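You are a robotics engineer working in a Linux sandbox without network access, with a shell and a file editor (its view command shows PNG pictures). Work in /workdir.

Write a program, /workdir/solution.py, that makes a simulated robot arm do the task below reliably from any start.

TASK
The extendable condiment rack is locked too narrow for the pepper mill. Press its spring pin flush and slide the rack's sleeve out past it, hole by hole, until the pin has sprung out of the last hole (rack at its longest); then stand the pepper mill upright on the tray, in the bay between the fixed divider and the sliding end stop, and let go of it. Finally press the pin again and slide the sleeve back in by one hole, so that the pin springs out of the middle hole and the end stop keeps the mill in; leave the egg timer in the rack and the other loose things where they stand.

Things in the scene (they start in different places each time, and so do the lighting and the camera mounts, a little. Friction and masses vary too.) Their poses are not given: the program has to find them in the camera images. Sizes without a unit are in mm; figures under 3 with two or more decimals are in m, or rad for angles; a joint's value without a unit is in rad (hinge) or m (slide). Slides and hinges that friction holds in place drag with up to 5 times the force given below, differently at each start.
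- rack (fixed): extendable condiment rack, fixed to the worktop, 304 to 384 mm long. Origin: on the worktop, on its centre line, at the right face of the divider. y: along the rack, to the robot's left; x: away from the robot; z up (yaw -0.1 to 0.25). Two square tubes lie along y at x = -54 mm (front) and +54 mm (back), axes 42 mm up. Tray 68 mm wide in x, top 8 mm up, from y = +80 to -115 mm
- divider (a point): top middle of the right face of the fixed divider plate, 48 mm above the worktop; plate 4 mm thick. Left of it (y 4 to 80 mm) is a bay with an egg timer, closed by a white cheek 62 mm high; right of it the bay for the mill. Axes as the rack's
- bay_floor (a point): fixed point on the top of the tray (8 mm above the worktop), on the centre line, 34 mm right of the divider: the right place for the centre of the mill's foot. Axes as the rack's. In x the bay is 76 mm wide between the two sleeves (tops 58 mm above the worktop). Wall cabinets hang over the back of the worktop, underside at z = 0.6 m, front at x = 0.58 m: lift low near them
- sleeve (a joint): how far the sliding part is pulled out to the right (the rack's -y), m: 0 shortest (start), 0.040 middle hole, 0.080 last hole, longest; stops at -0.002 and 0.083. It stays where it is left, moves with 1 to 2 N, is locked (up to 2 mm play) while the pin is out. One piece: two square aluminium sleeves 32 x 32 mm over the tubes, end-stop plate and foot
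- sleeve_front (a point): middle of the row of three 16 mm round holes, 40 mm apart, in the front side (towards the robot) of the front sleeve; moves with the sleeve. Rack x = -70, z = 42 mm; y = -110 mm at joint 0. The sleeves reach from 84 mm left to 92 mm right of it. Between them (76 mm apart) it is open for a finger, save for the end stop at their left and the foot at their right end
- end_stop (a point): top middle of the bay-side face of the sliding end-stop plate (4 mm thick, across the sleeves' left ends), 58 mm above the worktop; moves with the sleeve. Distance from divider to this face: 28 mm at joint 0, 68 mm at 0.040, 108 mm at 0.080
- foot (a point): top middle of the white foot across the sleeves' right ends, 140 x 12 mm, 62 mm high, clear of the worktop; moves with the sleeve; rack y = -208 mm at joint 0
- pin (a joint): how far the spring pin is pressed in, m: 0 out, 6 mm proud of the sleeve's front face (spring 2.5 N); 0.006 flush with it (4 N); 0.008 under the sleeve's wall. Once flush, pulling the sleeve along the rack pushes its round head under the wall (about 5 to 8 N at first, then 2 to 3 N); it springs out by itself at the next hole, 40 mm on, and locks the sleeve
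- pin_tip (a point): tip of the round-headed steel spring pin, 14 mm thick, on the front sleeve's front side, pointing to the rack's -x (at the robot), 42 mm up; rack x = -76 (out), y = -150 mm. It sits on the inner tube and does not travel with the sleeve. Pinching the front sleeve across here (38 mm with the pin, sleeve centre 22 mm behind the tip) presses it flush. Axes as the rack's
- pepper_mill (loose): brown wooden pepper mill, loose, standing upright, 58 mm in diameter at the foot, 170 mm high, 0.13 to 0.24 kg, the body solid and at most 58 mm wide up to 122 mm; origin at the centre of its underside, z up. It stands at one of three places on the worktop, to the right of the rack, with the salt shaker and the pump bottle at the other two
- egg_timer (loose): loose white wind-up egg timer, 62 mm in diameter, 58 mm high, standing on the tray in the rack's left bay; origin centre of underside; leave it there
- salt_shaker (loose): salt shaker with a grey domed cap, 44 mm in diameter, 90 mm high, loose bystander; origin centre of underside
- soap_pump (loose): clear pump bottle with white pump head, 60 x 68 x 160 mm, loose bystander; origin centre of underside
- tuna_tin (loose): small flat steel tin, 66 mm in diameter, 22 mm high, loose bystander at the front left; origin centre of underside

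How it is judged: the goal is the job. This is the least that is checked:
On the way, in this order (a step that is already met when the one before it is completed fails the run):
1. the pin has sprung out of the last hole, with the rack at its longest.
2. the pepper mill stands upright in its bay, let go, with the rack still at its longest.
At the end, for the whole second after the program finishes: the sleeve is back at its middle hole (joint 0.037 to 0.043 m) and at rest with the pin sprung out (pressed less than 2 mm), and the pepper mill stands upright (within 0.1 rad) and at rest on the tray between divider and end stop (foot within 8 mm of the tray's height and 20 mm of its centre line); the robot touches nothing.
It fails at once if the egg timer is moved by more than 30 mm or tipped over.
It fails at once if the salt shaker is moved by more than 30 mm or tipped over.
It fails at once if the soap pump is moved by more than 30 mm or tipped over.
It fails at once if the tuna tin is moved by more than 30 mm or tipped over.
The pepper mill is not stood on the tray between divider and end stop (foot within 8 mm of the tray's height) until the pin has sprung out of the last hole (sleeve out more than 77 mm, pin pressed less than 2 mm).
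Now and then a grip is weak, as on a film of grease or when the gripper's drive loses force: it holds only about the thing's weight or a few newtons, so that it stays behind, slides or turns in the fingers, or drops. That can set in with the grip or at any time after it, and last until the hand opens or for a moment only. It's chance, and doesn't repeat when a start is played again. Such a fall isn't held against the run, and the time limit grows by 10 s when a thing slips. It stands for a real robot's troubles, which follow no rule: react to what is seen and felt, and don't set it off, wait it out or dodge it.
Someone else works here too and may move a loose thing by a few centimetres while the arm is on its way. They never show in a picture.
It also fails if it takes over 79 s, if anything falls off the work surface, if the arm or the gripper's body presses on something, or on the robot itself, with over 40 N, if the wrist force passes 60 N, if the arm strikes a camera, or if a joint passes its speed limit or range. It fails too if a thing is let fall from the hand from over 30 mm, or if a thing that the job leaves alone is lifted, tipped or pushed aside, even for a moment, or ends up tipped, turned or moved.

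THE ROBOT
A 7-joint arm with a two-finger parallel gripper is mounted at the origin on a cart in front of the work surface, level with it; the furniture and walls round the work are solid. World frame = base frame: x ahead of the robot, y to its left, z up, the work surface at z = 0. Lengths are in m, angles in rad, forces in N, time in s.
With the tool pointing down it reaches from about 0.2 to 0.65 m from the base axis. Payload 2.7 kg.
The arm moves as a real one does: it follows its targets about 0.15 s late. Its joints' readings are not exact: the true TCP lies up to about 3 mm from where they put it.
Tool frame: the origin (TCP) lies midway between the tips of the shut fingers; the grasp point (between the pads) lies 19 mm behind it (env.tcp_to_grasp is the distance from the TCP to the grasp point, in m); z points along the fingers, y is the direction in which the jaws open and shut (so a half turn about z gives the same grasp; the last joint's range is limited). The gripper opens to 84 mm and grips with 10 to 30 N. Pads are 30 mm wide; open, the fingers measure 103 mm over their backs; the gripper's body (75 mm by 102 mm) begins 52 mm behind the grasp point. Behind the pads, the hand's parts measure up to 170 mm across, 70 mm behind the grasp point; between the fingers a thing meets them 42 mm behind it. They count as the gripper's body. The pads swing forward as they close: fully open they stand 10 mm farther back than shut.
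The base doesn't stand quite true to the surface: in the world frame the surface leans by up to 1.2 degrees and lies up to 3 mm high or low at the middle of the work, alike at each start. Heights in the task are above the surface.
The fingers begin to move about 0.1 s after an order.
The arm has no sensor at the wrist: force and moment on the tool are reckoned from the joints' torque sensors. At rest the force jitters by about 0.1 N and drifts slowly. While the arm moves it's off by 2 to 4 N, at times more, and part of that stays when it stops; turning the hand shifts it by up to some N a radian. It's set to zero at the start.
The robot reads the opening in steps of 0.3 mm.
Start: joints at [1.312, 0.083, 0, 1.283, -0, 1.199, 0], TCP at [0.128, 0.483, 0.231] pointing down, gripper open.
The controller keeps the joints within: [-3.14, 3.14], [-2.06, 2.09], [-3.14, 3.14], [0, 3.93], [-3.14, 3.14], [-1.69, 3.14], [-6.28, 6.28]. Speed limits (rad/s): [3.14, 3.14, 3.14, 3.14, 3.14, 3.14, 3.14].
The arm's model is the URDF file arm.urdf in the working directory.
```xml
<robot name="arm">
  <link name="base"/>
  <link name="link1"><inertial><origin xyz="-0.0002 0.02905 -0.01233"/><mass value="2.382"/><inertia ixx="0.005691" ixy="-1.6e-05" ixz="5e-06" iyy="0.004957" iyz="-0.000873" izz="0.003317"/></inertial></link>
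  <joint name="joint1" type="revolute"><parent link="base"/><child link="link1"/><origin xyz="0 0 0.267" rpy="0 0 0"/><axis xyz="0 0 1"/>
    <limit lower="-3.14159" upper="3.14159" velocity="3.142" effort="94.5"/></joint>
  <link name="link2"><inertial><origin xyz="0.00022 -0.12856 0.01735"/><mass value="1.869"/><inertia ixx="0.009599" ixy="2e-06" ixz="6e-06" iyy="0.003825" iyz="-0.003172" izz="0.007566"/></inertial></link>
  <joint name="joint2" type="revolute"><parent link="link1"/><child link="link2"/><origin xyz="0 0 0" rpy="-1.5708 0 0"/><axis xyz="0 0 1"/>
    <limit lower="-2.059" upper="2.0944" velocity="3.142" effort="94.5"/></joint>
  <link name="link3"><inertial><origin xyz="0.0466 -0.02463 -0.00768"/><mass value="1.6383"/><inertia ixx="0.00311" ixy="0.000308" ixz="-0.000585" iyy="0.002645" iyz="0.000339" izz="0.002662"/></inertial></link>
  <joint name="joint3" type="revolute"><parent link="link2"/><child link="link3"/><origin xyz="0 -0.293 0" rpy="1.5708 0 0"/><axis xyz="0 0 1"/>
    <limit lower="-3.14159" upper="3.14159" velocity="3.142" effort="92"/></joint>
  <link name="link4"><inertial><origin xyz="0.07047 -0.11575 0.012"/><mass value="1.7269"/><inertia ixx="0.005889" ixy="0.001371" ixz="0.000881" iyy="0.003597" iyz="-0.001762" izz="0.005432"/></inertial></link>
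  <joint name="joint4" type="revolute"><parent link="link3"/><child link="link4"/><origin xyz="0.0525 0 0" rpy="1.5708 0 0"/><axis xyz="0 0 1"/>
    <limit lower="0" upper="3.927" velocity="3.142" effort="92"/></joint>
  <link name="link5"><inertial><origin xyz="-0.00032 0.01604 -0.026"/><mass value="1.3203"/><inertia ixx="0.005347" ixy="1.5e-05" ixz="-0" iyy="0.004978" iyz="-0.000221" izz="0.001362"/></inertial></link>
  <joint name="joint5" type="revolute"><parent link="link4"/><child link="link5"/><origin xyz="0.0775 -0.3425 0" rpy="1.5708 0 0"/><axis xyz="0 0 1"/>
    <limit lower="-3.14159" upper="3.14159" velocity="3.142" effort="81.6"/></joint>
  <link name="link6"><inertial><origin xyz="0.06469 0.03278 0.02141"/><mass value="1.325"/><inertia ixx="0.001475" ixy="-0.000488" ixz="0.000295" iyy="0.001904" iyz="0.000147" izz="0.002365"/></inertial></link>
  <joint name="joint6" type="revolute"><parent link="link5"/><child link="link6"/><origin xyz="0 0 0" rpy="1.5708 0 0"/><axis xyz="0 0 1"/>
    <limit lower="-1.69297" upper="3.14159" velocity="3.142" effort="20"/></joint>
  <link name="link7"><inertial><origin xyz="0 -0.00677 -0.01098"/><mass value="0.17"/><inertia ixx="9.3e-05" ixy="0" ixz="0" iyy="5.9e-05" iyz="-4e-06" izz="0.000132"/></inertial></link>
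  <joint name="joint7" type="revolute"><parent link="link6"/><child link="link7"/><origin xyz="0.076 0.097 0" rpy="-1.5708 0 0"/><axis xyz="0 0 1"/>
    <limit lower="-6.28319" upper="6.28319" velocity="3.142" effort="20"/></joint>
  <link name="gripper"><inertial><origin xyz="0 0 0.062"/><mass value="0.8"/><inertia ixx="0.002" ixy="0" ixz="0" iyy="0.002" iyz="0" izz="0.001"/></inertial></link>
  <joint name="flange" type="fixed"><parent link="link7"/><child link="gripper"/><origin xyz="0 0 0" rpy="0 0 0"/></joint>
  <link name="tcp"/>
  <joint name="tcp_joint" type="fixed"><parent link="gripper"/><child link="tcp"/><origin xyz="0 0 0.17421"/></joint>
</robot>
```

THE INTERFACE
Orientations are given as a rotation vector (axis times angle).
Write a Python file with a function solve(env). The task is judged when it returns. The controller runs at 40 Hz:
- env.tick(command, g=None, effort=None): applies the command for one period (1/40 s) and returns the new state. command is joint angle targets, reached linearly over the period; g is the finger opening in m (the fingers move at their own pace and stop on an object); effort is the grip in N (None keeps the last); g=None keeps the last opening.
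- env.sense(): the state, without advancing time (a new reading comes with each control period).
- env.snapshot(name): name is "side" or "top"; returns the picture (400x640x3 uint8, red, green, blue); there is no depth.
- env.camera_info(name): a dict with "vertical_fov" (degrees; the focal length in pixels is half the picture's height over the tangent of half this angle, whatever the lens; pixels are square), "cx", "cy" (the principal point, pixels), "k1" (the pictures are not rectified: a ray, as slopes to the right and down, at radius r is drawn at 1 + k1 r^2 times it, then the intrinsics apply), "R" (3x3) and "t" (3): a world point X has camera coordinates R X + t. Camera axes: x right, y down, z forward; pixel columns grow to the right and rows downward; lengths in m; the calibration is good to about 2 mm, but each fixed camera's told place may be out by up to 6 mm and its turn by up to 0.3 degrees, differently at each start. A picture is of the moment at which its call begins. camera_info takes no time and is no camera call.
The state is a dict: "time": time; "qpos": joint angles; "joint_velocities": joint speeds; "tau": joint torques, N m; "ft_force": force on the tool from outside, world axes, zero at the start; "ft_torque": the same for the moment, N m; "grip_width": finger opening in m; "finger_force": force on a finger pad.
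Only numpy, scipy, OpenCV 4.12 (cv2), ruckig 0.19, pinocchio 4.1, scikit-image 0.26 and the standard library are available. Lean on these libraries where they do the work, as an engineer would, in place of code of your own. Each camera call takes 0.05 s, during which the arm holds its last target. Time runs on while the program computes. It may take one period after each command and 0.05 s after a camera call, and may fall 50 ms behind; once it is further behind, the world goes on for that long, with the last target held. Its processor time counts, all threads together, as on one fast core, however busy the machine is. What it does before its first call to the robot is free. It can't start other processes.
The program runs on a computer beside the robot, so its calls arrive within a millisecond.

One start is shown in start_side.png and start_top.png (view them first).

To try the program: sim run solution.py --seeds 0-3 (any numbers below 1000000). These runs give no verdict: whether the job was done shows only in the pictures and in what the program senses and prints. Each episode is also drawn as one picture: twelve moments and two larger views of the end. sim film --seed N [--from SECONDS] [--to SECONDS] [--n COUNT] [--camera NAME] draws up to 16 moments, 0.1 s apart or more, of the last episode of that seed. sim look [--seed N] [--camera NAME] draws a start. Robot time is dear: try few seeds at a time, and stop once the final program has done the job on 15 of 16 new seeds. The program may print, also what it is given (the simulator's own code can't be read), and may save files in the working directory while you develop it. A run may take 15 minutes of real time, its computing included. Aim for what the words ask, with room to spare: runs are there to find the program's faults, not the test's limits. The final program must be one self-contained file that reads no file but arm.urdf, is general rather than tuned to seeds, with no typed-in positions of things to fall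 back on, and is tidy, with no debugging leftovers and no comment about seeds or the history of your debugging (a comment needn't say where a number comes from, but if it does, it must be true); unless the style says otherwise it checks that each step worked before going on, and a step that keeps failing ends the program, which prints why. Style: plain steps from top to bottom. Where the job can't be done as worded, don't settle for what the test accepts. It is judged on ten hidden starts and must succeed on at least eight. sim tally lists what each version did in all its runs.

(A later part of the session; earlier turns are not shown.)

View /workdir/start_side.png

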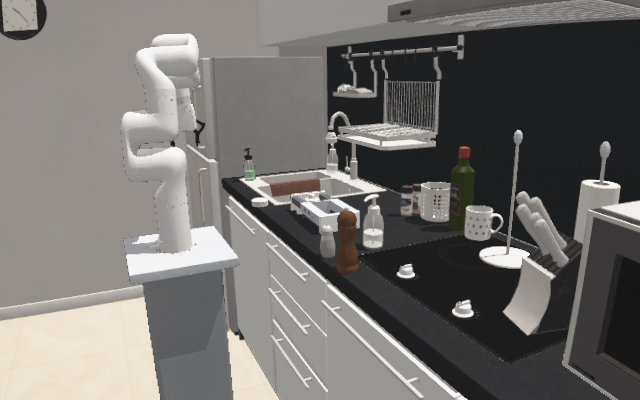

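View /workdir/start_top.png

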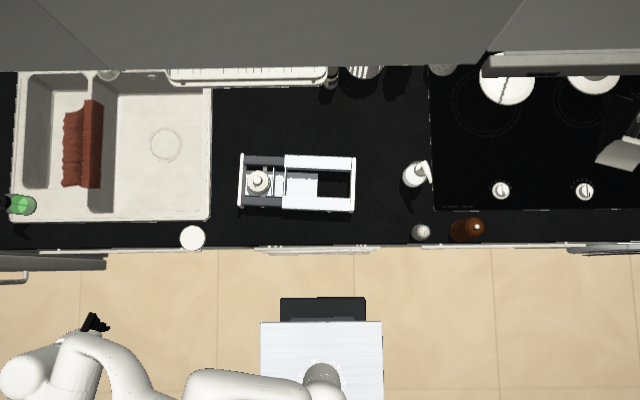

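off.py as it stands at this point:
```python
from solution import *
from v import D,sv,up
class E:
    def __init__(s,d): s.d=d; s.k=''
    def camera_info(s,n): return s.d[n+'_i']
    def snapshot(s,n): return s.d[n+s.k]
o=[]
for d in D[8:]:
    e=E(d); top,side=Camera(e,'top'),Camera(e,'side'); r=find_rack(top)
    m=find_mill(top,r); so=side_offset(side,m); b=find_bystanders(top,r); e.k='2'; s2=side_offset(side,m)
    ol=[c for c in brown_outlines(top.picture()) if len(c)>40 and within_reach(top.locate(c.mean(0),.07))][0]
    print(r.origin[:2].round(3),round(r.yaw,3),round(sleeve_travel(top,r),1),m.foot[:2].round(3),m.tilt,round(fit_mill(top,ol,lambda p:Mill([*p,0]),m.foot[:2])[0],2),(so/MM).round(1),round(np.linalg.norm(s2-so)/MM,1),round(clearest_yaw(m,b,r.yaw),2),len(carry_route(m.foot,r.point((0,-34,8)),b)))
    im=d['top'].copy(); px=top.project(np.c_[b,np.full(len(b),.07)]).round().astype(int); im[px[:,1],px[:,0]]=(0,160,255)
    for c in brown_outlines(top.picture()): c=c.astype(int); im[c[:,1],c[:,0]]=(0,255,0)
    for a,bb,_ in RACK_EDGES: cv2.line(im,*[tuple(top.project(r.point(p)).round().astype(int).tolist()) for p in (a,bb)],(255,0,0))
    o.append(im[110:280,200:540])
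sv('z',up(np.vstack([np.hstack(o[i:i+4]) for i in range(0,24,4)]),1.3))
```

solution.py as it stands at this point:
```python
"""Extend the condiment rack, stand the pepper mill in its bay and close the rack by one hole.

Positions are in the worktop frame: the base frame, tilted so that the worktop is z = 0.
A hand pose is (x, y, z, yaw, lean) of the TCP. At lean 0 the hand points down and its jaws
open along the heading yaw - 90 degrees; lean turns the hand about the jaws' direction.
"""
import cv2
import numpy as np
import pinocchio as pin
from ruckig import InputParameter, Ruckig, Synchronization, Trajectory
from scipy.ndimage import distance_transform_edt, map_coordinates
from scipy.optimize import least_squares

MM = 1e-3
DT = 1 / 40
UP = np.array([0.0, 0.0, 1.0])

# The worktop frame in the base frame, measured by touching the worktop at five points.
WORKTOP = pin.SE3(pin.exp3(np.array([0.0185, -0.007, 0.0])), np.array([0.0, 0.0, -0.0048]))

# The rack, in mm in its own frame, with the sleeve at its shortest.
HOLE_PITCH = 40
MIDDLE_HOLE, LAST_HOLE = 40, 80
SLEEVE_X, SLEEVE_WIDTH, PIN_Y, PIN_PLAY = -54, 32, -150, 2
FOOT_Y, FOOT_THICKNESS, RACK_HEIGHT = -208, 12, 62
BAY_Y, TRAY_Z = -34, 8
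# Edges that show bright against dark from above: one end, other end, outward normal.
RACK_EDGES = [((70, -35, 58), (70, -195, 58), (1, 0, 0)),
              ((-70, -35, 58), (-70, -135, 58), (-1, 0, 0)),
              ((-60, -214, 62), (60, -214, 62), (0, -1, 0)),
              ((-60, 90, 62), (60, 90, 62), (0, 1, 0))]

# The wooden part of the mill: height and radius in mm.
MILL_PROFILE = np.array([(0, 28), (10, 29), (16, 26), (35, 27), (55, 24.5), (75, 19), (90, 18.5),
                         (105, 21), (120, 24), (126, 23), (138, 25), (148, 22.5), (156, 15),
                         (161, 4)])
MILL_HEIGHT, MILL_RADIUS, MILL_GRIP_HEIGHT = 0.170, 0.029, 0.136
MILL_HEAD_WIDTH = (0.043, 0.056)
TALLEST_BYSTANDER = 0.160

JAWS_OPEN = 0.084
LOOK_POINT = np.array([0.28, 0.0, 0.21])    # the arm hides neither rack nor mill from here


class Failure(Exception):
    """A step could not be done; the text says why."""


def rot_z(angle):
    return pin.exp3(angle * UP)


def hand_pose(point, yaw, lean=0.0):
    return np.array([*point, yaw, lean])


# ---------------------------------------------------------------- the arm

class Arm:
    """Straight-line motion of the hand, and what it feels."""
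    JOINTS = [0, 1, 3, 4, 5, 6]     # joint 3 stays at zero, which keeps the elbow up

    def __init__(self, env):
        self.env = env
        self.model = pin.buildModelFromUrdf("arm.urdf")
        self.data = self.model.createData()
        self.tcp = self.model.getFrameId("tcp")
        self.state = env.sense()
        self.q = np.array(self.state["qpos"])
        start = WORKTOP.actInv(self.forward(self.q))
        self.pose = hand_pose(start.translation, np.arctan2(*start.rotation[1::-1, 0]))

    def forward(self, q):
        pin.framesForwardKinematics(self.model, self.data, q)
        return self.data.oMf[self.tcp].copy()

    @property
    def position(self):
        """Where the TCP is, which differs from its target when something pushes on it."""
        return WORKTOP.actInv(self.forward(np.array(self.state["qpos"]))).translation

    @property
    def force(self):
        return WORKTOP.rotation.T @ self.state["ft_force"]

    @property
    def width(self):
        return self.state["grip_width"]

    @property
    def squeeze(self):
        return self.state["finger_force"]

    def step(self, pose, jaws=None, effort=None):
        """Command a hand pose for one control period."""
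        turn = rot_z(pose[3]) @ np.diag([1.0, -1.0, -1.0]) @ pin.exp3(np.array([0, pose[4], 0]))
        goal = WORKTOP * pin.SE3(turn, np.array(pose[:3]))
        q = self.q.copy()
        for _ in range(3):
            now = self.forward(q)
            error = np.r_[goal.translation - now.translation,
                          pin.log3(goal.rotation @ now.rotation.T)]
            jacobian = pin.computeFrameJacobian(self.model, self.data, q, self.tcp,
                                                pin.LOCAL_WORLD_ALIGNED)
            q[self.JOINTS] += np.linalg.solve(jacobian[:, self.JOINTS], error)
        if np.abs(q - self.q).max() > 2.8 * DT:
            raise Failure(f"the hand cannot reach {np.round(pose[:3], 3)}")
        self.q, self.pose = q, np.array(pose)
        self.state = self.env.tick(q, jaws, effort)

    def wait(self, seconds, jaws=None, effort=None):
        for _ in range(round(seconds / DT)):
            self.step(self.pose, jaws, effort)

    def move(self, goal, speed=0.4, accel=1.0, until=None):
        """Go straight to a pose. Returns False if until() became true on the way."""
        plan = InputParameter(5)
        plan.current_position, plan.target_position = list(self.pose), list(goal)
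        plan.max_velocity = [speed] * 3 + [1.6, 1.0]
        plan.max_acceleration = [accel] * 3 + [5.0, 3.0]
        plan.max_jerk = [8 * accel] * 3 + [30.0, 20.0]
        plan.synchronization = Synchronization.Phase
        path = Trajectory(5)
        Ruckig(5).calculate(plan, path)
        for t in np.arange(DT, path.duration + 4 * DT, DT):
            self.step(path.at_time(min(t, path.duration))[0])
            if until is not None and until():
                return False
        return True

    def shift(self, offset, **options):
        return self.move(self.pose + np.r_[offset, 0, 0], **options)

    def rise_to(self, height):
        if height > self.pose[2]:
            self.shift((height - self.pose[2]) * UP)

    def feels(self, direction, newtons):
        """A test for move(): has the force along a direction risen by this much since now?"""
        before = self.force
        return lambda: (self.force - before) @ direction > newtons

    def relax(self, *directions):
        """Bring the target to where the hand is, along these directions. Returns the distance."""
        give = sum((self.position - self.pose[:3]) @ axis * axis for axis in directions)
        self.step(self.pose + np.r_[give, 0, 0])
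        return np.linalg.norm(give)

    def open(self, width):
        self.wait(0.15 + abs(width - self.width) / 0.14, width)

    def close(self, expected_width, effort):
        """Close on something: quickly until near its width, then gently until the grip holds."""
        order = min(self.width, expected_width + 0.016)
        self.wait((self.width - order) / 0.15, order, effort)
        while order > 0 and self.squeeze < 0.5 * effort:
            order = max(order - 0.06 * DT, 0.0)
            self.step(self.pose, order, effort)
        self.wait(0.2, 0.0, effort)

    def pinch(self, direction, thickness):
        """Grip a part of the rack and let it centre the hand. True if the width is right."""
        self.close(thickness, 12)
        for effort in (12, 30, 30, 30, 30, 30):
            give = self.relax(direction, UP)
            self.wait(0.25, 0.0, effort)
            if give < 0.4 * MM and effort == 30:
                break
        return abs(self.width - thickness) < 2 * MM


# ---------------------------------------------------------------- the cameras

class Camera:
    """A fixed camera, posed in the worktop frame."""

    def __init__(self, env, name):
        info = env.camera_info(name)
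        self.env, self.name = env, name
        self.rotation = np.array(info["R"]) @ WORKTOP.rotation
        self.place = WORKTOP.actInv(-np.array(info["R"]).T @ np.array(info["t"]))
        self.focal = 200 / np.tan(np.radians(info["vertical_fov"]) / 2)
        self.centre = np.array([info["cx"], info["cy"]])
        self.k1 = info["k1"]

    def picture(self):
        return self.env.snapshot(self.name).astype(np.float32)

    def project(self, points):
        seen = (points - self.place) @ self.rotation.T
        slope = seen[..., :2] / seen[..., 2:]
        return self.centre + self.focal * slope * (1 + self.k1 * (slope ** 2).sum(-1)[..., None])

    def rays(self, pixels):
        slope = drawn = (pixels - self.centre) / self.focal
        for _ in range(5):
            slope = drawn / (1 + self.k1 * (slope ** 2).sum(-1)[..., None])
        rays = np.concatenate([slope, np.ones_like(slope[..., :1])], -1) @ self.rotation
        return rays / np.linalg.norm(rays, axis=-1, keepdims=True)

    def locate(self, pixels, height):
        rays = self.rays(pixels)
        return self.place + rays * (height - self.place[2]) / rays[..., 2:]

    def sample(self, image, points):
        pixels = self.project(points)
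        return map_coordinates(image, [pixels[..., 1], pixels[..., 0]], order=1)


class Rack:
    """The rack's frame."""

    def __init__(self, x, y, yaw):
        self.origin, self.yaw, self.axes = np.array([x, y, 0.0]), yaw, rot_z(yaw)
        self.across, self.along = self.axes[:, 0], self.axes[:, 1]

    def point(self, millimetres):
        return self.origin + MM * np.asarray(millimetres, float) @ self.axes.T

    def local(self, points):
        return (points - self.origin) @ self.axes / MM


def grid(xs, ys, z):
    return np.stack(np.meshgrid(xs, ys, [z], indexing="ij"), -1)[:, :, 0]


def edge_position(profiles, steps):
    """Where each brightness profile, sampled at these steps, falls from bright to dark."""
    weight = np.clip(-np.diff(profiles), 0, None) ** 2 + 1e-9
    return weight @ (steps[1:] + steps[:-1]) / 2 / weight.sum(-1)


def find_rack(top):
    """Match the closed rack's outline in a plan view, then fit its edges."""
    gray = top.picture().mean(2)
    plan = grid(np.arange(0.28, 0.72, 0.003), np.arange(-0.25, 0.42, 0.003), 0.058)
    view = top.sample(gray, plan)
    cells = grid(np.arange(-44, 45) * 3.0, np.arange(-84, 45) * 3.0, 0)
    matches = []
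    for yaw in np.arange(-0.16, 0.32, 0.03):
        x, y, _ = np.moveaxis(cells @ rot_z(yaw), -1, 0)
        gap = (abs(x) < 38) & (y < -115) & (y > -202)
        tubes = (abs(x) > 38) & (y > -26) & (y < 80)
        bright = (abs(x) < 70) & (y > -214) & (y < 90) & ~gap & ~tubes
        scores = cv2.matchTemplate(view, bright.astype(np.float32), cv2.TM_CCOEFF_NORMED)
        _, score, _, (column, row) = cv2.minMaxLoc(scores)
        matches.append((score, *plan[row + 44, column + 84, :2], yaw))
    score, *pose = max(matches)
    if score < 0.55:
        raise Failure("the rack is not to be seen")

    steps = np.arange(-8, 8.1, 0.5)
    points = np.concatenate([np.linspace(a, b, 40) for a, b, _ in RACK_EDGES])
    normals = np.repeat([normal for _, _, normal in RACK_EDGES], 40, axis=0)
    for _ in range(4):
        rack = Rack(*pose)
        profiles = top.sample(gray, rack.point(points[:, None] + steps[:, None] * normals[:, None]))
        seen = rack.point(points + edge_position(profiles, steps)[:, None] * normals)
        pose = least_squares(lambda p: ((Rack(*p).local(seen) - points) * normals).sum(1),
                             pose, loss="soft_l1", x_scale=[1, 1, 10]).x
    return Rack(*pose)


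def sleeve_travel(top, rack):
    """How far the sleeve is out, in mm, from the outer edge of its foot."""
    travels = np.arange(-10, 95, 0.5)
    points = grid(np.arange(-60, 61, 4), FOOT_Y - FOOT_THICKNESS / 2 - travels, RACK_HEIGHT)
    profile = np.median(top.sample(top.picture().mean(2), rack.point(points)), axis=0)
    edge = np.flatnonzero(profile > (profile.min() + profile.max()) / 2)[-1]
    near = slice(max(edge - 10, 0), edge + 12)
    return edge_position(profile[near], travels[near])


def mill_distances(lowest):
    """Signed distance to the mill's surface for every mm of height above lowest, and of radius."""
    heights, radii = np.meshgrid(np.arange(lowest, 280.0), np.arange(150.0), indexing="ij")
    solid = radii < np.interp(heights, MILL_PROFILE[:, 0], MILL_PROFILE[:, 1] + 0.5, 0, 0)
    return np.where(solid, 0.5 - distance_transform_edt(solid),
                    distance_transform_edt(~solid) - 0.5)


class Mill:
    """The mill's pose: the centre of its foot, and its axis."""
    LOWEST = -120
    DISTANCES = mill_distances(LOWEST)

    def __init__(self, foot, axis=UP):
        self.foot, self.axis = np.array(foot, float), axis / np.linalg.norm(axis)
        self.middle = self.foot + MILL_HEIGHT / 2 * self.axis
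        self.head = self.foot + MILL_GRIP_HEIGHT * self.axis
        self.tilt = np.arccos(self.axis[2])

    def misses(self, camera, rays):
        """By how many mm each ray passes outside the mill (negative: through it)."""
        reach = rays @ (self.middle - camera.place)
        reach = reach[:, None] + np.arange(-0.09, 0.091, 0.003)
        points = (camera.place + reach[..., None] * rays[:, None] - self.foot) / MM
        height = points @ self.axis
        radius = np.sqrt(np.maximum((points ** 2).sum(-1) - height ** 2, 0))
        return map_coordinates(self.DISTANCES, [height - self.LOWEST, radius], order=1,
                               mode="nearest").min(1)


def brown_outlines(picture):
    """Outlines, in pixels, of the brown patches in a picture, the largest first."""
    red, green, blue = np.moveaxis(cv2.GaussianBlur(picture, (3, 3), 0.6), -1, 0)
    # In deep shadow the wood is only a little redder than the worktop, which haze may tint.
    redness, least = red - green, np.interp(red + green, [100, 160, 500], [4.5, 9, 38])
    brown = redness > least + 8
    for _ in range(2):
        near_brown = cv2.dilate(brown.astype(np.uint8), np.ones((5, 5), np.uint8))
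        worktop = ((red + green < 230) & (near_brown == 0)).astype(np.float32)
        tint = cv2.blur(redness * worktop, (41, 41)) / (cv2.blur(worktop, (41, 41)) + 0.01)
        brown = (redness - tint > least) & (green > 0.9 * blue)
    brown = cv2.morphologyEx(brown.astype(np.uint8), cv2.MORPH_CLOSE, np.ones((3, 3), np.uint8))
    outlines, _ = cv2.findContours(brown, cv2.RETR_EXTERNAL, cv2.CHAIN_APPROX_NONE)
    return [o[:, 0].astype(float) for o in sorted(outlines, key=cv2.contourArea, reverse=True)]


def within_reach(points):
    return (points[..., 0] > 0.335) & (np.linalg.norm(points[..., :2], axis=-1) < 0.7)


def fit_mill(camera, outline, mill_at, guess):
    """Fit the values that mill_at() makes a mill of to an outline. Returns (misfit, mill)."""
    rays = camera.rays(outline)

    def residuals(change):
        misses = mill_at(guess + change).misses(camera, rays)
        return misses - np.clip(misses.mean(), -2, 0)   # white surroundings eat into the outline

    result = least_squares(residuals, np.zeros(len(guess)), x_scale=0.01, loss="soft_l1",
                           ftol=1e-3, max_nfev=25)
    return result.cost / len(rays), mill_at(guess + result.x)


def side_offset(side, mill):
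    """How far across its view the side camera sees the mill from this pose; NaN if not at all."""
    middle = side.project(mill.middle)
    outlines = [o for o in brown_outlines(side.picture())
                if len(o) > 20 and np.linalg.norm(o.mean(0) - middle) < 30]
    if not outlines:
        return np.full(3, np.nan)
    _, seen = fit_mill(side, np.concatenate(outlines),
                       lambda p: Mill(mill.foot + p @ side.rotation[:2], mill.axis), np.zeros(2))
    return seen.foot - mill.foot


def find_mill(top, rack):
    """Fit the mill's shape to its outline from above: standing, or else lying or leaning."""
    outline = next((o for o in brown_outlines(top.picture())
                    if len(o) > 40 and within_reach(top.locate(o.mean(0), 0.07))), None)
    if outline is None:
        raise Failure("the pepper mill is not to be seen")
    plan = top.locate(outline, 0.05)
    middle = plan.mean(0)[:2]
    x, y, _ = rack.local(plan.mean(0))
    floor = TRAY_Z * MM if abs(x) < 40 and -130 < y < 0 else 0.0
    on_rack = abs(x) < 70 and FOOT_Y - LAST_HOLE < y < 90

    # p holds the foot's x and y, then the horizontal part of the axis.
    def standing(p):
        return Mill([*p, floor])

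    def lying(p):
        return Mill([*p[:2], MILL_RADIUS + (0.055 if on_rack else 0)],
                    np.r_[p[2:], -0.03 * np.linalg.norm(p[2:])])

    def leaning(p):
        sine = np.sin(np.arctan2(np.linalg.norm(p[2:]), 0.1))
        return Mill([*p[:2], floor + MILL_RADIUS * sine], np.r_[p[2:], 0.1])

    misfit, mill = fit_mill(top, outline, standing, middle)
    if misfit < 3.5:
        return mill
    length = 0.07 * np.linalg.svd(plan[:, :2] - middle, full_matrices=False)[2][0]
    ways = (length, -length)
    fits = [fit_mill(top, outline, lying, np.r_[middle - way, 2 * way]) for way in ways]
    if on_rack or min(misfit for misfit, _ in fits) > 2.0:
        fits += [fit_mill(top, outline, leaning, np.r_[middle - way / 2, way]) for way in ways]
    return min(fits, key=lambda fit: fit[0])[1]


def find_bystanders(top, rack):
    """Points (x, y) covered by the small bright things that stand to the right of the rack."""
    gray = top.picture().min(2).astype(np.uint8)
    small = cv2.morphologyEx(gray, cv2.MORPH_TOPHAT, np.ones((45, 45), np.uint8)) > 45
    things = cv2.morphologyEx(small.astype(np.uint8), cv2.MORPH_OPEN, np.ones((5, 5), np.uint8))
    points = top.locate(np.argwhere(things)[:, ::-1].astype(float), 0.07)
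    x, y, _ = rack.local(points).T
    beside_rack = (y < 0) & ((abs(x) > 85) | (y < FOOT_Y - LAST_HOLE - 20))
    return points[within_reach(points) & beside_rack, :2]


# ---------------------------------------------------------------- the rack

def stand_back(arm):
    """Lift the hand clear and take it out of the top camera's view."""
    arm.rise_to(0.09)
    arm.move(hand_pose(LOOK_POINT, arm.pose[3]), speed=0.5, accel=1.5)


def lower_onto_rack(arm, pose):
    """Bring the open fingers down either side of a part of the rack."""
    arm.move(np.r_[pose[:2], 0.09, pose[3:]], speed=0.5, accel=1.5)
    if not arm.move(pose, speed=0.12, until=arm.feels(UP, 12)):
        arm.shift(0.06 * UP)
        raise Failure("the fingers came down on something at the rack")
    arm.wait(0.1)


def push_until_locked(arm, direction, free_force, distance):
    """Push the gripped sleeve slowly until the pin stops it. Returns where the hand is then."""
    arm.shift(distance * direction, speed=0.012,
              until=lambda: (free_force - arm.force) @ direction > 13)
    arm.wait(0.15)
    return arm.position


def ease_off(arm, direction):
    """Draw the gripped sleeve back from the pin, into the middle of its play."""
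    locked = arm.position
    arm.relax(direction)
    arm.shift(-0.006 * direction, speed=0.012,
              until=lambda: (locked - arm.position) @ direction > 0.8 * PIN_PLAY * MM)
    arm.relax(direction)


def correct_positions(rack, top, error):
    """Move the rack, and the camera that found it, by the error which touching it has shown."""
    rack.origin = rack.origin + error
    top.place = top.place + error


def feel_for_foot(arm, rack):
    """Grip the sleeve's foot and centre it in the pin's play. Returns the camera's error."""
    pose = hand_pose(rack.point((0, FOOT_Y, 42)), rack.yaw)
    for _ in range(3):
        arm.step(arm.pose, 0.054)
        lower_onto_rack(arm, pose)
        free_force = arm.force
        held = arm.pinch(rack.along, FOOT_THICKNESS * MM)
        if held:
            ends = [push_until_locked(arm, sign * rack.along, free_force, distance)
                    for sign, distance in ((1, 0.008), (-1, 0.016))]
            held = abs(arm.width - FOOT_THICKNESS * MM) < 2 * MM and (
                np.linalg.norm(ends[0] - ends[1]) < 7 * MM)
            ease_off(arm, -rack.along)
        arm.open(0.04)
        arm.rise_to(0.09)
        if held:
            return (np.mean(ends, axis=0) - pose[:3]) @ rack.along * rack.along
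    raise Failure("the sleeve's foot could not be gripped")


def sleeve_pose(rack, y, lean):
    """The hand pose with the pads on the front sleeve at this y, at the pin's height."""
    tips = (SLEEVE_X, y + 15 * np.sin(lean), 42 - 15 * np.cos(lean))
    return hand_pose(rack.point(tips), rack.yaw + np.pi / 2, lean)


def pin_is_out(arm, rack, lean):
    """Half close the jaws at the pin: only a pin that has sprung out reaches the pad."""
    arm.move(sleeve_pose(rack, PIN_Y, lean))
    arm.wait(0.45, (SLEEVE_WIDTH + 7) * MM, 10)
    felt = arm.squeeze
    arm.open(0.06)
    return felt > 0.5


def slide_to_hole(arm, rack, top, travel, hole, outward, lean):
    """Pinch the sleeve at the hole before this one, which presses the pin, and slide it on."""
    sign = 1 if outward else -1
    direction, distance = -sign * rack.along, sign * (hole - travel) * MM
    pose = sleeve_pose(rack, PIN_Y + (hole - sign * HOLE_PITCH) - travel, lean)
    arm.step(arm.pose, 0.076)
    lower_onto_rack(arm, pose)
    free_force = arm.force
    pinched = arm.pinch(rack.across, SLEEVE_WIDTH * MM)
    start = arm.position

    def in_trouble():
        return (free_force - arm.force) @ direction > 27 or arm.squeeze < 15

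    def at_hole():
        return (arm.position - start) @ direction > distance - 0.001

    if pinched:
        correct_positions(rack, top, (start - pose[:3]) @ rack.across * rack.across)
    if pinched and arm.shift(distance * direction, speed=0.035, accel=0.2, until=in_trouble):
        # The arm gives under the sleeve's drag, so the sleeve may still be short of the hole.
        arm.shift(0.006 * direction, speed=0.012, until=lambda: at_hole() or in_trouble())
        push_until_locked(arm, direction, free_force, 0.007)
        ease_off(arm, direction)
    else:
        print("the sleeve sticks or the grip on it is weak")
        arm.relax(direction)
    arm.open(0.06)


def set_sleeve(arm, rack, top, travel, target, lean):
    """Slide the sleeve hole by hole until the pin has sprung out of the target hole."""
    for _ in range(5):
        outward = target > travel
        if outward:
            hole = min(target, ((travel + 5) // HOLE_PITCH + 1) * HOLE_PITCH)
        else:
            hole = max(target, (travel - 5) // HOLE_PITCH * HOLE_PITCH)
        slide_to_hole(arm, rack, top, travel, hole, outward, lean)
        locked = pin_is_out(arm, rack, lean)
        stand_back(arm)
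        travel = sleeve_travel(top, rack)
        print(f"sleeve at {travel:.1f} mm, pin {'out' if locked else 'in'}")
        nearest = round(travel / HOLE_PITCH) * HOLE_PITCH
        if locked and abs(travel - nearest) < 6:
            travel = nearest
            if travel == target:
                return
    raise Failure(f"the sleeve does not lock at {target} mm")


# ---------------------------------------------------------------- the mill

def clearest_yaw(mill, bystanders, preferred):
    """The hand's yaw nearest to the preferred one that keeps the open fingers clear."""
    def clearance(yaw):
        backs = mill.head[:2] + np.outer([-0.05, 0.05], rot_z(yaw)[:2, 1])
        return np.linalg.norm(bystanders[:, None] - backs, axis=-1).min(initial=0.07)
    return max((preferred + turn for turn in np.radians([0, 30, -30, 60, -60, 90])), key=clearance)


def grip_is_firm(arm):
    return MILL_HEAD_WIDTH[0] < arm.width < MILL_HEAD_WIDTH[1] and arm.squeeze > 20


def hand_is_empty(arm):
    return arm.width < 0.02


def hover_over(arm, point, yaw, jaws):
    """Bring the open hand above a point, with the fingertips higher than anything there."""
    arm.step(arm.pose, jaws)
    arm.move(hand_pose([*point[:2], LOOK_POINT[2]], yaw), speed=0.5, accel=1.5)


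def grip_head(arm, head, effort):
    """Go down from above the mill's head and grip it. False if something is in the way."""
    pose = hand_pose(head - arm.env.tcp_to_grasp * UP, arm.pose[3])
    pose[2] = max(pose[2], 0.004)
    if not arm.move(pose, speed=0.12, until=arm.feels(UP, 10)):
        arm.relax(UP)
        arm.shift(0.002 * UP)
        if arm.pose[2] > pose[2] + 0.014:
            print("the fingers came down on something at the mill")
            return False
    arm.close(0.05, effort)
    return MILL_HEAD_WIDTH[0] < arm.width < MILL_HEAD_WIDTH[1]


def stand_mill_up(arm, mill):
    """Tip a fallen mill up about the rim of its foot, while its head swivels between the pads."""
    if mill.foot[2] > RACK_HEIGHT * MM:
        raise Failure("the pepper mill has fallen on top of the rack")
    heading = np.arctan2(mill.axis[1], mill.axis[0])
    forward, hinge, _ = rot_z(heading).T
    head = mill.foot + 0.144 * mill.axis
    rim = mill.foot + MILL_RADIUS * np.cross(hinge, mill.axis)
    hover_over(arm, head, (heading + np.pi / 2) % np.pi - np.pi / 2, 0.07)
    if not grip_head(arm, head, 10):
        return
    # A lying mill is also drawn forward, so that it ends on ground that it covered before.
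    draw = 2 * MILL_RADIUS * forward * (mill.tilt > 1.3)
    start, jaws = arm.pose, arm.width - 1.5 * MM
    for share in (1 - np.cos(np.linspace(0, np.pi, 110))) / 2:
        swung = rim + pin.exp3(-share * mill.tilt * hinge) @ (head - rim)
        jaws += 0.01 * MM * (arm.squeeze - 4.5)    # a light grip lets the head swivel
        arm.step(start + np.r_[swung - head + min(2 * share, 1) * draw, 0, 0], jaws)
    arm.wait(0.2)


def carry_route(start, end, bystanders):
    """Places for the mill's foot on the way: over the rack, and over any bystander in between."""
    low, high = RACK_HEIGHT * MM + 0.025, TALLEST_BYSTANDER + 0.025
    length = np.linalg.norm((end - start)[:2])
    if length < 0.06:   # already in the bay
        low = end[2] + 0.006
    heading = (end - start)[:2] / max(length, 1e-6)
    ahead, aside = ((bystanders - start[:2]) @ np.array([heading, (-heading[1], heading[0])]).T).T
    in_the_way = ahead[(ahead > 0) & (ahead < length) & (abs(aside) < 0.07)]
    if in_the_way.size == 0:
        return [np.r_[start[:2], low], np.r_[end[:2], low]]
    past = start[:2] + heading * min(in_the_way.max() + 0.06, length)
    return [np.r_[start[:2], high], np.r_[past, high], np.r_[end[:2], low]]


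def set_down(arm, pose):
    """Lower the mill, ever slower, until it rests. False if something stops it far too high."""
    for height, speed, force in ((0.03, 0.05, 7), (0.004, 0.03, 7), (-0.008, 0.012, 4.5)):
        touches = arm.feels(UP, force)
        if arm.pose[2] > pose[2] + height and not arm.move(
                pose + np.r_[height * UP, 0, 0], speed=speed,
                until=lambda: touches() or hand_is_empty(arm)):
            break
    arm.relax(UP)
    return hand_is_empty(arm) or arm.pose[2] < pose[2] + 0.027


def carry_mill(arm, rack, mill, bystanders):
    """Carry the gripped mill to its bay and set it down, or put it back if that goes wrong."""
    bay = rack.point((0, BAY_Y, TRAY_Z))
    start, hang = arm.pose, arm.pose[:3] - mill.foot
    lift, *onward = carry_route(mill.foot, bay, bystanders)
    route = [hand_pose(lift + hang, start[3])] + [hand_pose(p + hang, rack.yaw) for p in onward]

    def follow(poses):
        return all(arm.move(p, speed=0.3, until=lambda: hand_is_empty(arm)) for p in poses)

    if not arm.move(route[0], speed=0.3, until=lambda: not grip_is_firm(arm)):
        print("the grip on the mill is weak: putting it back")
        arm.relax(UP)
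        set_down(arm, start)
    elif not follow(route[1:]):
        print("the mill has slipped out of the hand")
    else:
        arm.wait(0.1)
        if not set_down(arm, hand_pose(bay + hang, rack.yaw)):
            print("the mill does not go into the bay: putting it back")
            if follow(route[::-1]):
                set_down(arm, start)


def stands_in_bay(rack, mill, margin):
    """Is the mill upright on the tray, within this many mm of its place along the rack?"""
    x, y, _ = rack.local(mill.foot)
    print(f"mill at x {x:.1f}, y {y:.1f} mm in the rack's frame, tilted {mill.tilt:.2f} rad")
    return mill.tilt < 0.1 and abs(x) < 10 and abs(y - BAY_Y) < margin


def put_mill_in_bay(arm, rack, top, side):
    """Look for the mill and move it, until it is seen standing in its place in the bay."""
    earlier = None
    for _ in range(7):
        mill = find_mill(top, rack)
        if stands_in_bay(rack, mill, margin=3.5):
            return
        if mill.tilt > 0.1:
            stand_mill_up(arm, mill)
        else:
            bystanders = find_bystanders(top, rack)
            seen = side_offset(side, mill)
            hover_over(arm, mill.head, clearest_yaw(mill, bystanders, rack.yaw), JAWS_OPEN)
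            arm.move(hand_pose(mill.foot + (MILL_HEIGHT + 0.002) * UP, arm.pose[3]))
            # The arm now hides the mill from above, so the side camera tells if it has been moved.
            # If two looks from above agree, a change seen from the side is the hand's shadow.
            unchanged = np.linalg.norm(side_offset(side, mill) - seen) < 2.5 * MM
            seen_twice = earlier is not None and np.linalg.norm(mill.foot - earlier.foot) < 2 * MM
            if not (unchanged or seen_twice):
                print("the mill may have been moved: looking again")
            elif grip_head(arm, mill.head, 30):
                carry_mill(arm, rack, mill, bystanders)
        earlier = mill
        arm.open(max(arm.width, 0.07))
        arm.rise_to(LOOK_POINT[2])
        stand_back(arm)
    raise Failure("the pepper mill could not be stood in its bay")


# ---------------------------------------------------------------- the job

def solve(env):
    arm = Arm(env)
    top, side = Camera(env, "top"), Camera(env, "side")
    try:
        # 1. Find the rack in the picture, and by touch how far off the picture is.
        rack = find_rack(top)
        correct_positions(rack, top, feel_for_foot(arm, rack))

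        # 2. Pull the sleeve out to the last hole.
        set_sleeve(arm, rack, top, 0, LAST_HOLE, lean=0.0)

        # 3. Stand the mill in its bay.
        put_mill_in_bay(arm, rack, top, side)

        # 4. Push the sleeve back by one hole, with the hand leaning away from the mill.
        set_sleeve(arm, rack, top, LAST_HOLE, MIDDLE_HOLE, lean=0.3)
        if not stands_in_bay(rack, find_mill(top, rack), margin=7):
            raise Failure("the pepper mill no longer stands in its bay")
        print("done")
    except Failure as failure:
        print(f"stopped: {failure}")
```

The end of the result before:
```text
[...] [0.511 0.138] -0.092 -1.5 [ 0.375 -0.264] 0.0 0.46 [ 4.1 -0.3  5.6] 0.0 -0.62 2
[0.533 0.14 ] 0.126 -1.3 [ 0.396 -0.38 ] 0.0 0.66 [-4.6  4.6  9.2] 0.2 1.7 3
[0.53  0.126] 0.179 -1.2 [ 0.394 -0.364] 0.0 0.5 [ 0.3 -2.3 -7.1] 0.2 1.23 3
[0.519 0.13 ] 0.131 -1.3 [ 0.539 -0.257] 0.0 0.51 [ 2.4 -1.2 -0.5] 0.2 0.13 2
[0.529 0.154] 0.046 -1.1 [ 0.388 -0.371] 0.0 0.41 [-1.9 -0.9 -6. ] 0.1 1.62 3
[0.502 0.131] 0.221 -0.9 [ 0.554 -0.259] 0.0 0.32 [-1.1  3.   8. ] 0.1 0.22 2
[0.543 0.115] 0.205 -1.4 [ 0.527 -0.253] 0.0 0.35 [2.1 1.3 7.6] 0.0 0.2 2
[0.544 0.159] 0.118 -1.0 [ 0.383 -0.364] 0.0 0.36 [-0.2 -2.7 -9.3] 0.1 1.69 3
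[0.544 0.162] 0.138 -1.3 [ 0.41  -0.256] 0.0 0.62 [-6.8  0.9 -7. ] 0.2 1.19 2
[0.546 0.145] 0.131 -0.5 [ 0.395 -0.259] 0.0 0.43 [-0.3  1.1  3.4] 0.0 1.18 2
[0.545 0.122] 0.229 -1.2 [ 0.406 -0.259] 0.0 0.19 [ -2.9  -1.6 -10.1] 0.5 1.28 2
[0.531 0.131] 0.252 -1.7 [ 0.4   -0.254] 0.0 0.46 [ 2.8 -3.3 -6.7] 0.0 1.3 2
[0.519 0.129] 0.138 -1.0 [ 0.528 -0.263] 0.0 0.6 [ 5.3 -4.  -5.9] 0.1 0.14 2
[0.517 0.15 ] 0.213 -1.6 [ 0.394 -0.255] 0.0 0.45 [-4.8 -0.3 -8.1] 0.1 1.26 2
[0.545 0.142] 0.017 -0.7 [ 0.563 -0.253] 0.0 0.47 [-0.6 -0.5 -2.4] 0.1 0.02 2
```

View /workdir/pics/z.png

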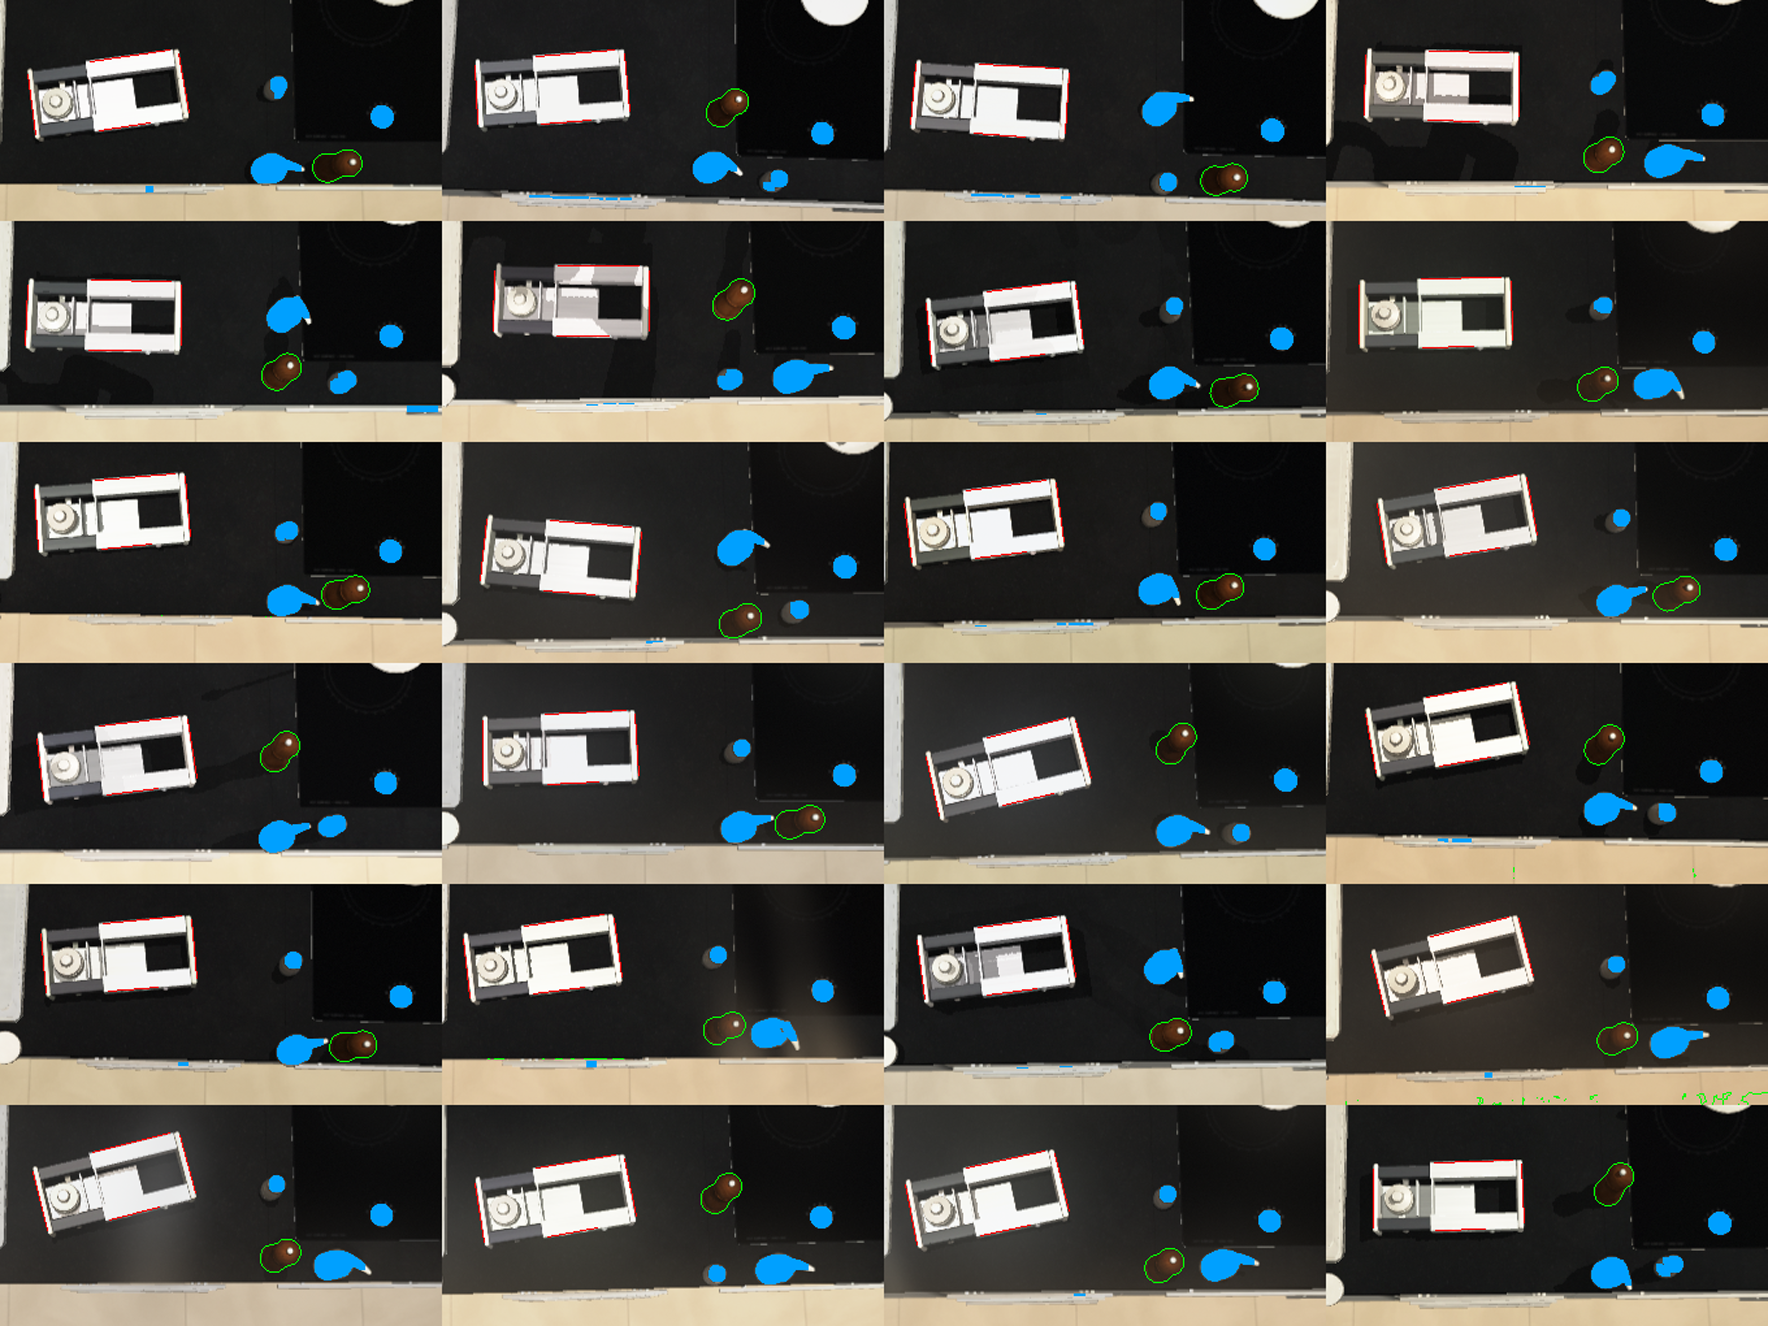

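```bash
cd /workdir; python - <<'E'
s=open('/workdir/solution.py').read()
a='''    brown = cv2.morphologyEx(brown.astype(np.uint8), cv2.MORPH_CLOSE, np.ones((3, 3), np.uint8))
'''
assert a in s
s=s.replace(a,'''    for operation in (cv2.MORPH_CLOSE, cv2.MORPH_OPEN):
        brown = cv2.morphologyEx(brown.astype(np.uint8), operation, np.ones((3, 3), np.uint8))
''')
open('/workdir/solution.py','w').write(s)
E
python off.py | awk '{print}' | cut -c1-70 | tail -8; awk 'length>100' solution.py; sim run solution.py --seeds 300-307
```

```text
[0.544 0.159] 0.118 -1.0 [ 0.382 -0.364] 0.0 0.39 [-0.1 -2.8 -9.4] 0.1
[0.544 0.162] 0.138 -1.3 [ 0.41  -0.256] 0.0 0.62 [-6.9  0.9 -7.1] 0.0
[0.546 0.145] 0.131 -0.5 [ 0.395 -0.259] 0.0 0.43 [-0.2  1.1  3.4] 0.1
[0.545 0.122] 0.229 -1.2 [ 0.406 -0.259] 0.0 0.19 [ -2.8  -1.7 -10.3] 
[0.531 0.131] 0.252 -1.7 [ 0.4   -0.254] 0.0 0.46 [ 2.8 -3.3 -6.7] 0.0
[0.519 0.129] 0.138 -1.0 [ 0.528 -0.263] 0.0 0.6 [ 5.2 -4.  -5.9] 0.1 
[0.517 0.15 ] 0.213 -1.6 [ 0.394 -0.255] 0.0 0.45 [-4.7 -0.4 -8.1] 0.0
[0.545 0.142] 0.017 -0.7 [ 0.563 -0.253] 0.0 0.47 [-0.6 -0.5 -2.6] 0.0
seed 300: ran (50.62 s, 0.07 s of it while the program computed)
  peaks (forces smoothed over 0.04 s; joint_speed as a share of its limit): {'wrist_N': 20.34, 'joint_speed': 0.71}; upsets: ['pepper_mill was moved 15 mm at 1.7 s']
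  printed:
    sleeve at 38.2 mm, pin out
    sleeve at 77.8 mm, pin out
    mill at x 11.8, y -401.2 mm in the rack's frame, tilted 0.00 rad
    mill at x 1.2, y -34.6 mm in the rack's frame, tilted 0.00 rad
    sleeve at 38.5 mm, pin out
    mill at x 1.1, y -34.8 mm in the rack's frame, tilted 0.00 rad
    done
seed 301: ran (56.67 s, 0.09 s of it while the program computed)
  peaks (forces smoothed over 0.04 s; joint_speed as a share of its limit): {'wrist_N': 24.46, 'joint_speed': 0.7}; upsets: ['pepper_mill was moved 23 mm at 29.2 s']
  printed:
    sleeve at 38.9 mm, pin out
    sleeve at 78.7 mm, pin out
    mill at x -230.5, y -450.7 mm in the rack's frame, tilted 0.00 rad
    the mill may have been moved: looking again
    mill at x -220.3, y -430.8 mm in the rack's frame, tilted 0.00 rad
    mill at x -0.9, y -35.6 mm in the rack's frame, tilted 0.00 rad
    sleeve at 39.8 mm, pin out
    mill at x -1.0, y -35.6 mm in the rack's frame, tilted 0.00 rad
    done
seed 302: ran (51.18 s, 0.08 s of it while the program computed)
  peaks (forces smoothed over 0.04 s; joint_speed as a share of its limit): {'wrist_N': 30.59, 'joint_speed': 0.69}; upsets: ['pepper_mill was moved 35 mm at 1.7 s']
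  printed:
    sleeve at 37.8 mm, pin out
    sleeve at 77.7 mm, pin out
    mill at x -200.5, y -365.6 mm in the rack's frame, tilted 0.00 rad
    mill at x -0.4, y -35.4 mm in the rack's frame, tilted 0.00 rad
    sleeve at 38.6 mm, pin out
    mill at x -0.4, y -35.4 mm in the rack's frame, tilted 0.00 rad
    done
seed 303: ran (49.76 s, 0.13 s of it while the program computed)
  peaks (forces smoothed over 0.04 s; joint_speed as a share of its limit): {'wrist_N': 27.85, 'joint_speed': 0.72}
  printed:
    sleeve at 38.9 mm, pin out
    sleeve at 77.9 mm, pin out
    mill at x -132.9, y -391.1 mm in the rack's frame, tilted 0.00 rad
    mill at x 1.6, y -37.1 mm in the rack's frame, tilted 0.00 rad
    sleeve at 39.3 mm, pin out
    mill at x 1.6, y -37.2 mm in the rack's frame, tilted 0.00 rad
    done
seed 304: ran (57.65 s)
  peaks (forces smoothed over 0.04 s; joint_speed as a share of its limit): {'wrist_N': 19.68, 'joint_speed': 0.69}
  printed:
    sleeve at 38.5 mm, pin out
    sleeve at 78.6 mm, pin out
    mill at x -194.1, y -405.8 mm in the rack's frame, tilted 0.00 rad
    the grip on the mill is weak: putting it back
    mill at x -192.1, y -407.8 mm in the rack's frame, tilted 0.00 rad
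    mill at x 1.7, y -34.6 mm in the rack's frame, tilted 0.00 rad
    sleeve at 39.3 mm, pin out
    mill at x 1.7, y -34.6 mm in the rack's frame, tilted 0.00 rad
    done
seed 305: ran (58.53 s)
  peaks (forces smoothed over 0.04 s; joint_speed as a share of its limit): {'wrist_N': 17.46, 'joint_speed': 0.69}; upsets: ['pepper_mill was moved 32 mm at 29.2 s']
  printed:
    sleeve at 38.6 mm, pin out
    sleeve at 78.3 mm, pin out
    mill at x -197.8, y -498.0 mm in the rack's frame, tilted 0.00 rad
    the mill may have been moved: looking again
    mill at x -207.1, y -467.9 mm in the rack's frame, tilted 0.00 rad
    mill at x 1.2, y -36.1 mm in the rack's frame, tilted 0.00 rad
    sleeve at 39.3 mm, pin out
    mill at x 1.2, y -36.1 mm in the rack's frame, tilted 0.00 rad
    done
seed 306: ran (56.38 s, 0.1 s of it while the program computed)
  peaks (forces smoothed over 0.04 s; joint_speed as a share of its limit): {'wrist_N': 19.67, 'joint_speed': 0.7}; upsets: ['pepper_mill was moved 31 mm at 28.2 s']
  printed:
    sleeve at 37.8 mm, pin out
    sleeve at 77.6 mm, pin out
    mill at x -211.5, y -463.1 mm in the rack's frame, tilted 0.00 rad
    the mill may have been moved: looking again
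    mill at x -228.8, y -488.1 mm in the rack's frame, tilted 0.00 rad
    mill at x 0.8, y -36.8 mm in the rack's frame, tilted 0.00 rad
    sleeve at 38.9 mm, pin out
    mill at x 0.9, y -36.9 mm in the rack's frame, tilted 0.00 rad
    done
seed 307: ran (50.83 s)
  peaks (forces smoothed over 0.04 s; joint_speed as a share of its limit): {'wrist_N': 24.45, 'joint_speed': 0.68}
  printed:
    sleeve at 37.9 mm, pin out
    sleeve at 77.9 mm, pin out
    mill at x -85.5, y -409.0 mm in the rack's frame, tilted 0.00 rad
    mill at x 3.2, y -35.8 mm in the rack's frame, tilted 0.00 rad
    sleeve at 39.0 mm, pin out
    mill at x 3.1, y -35.7 mm in the rack's frame, tilted 0.00 rad
    done
seed 300 drawn, picture: /workdir/pics/film_66_300.png
seed 301 drawn, picture: /workdir/pics/film_66_301.png
seed 302 drawn, picture: /workdir/pics/film_66_302.png
seed 303 drawn, picture: /workdir/pics/film_66_303.png
seed 304 drawn, picture: /workdir/pics/film_66_304.png
seed 305 drawn, picture: /workdir/pics/film_66_305.png
seed 306 drawn, picture: /workdir/pics/film_66_306.png
seed 307 drawn, picture: /workdir/pics/film_66_307.png
8 run
```

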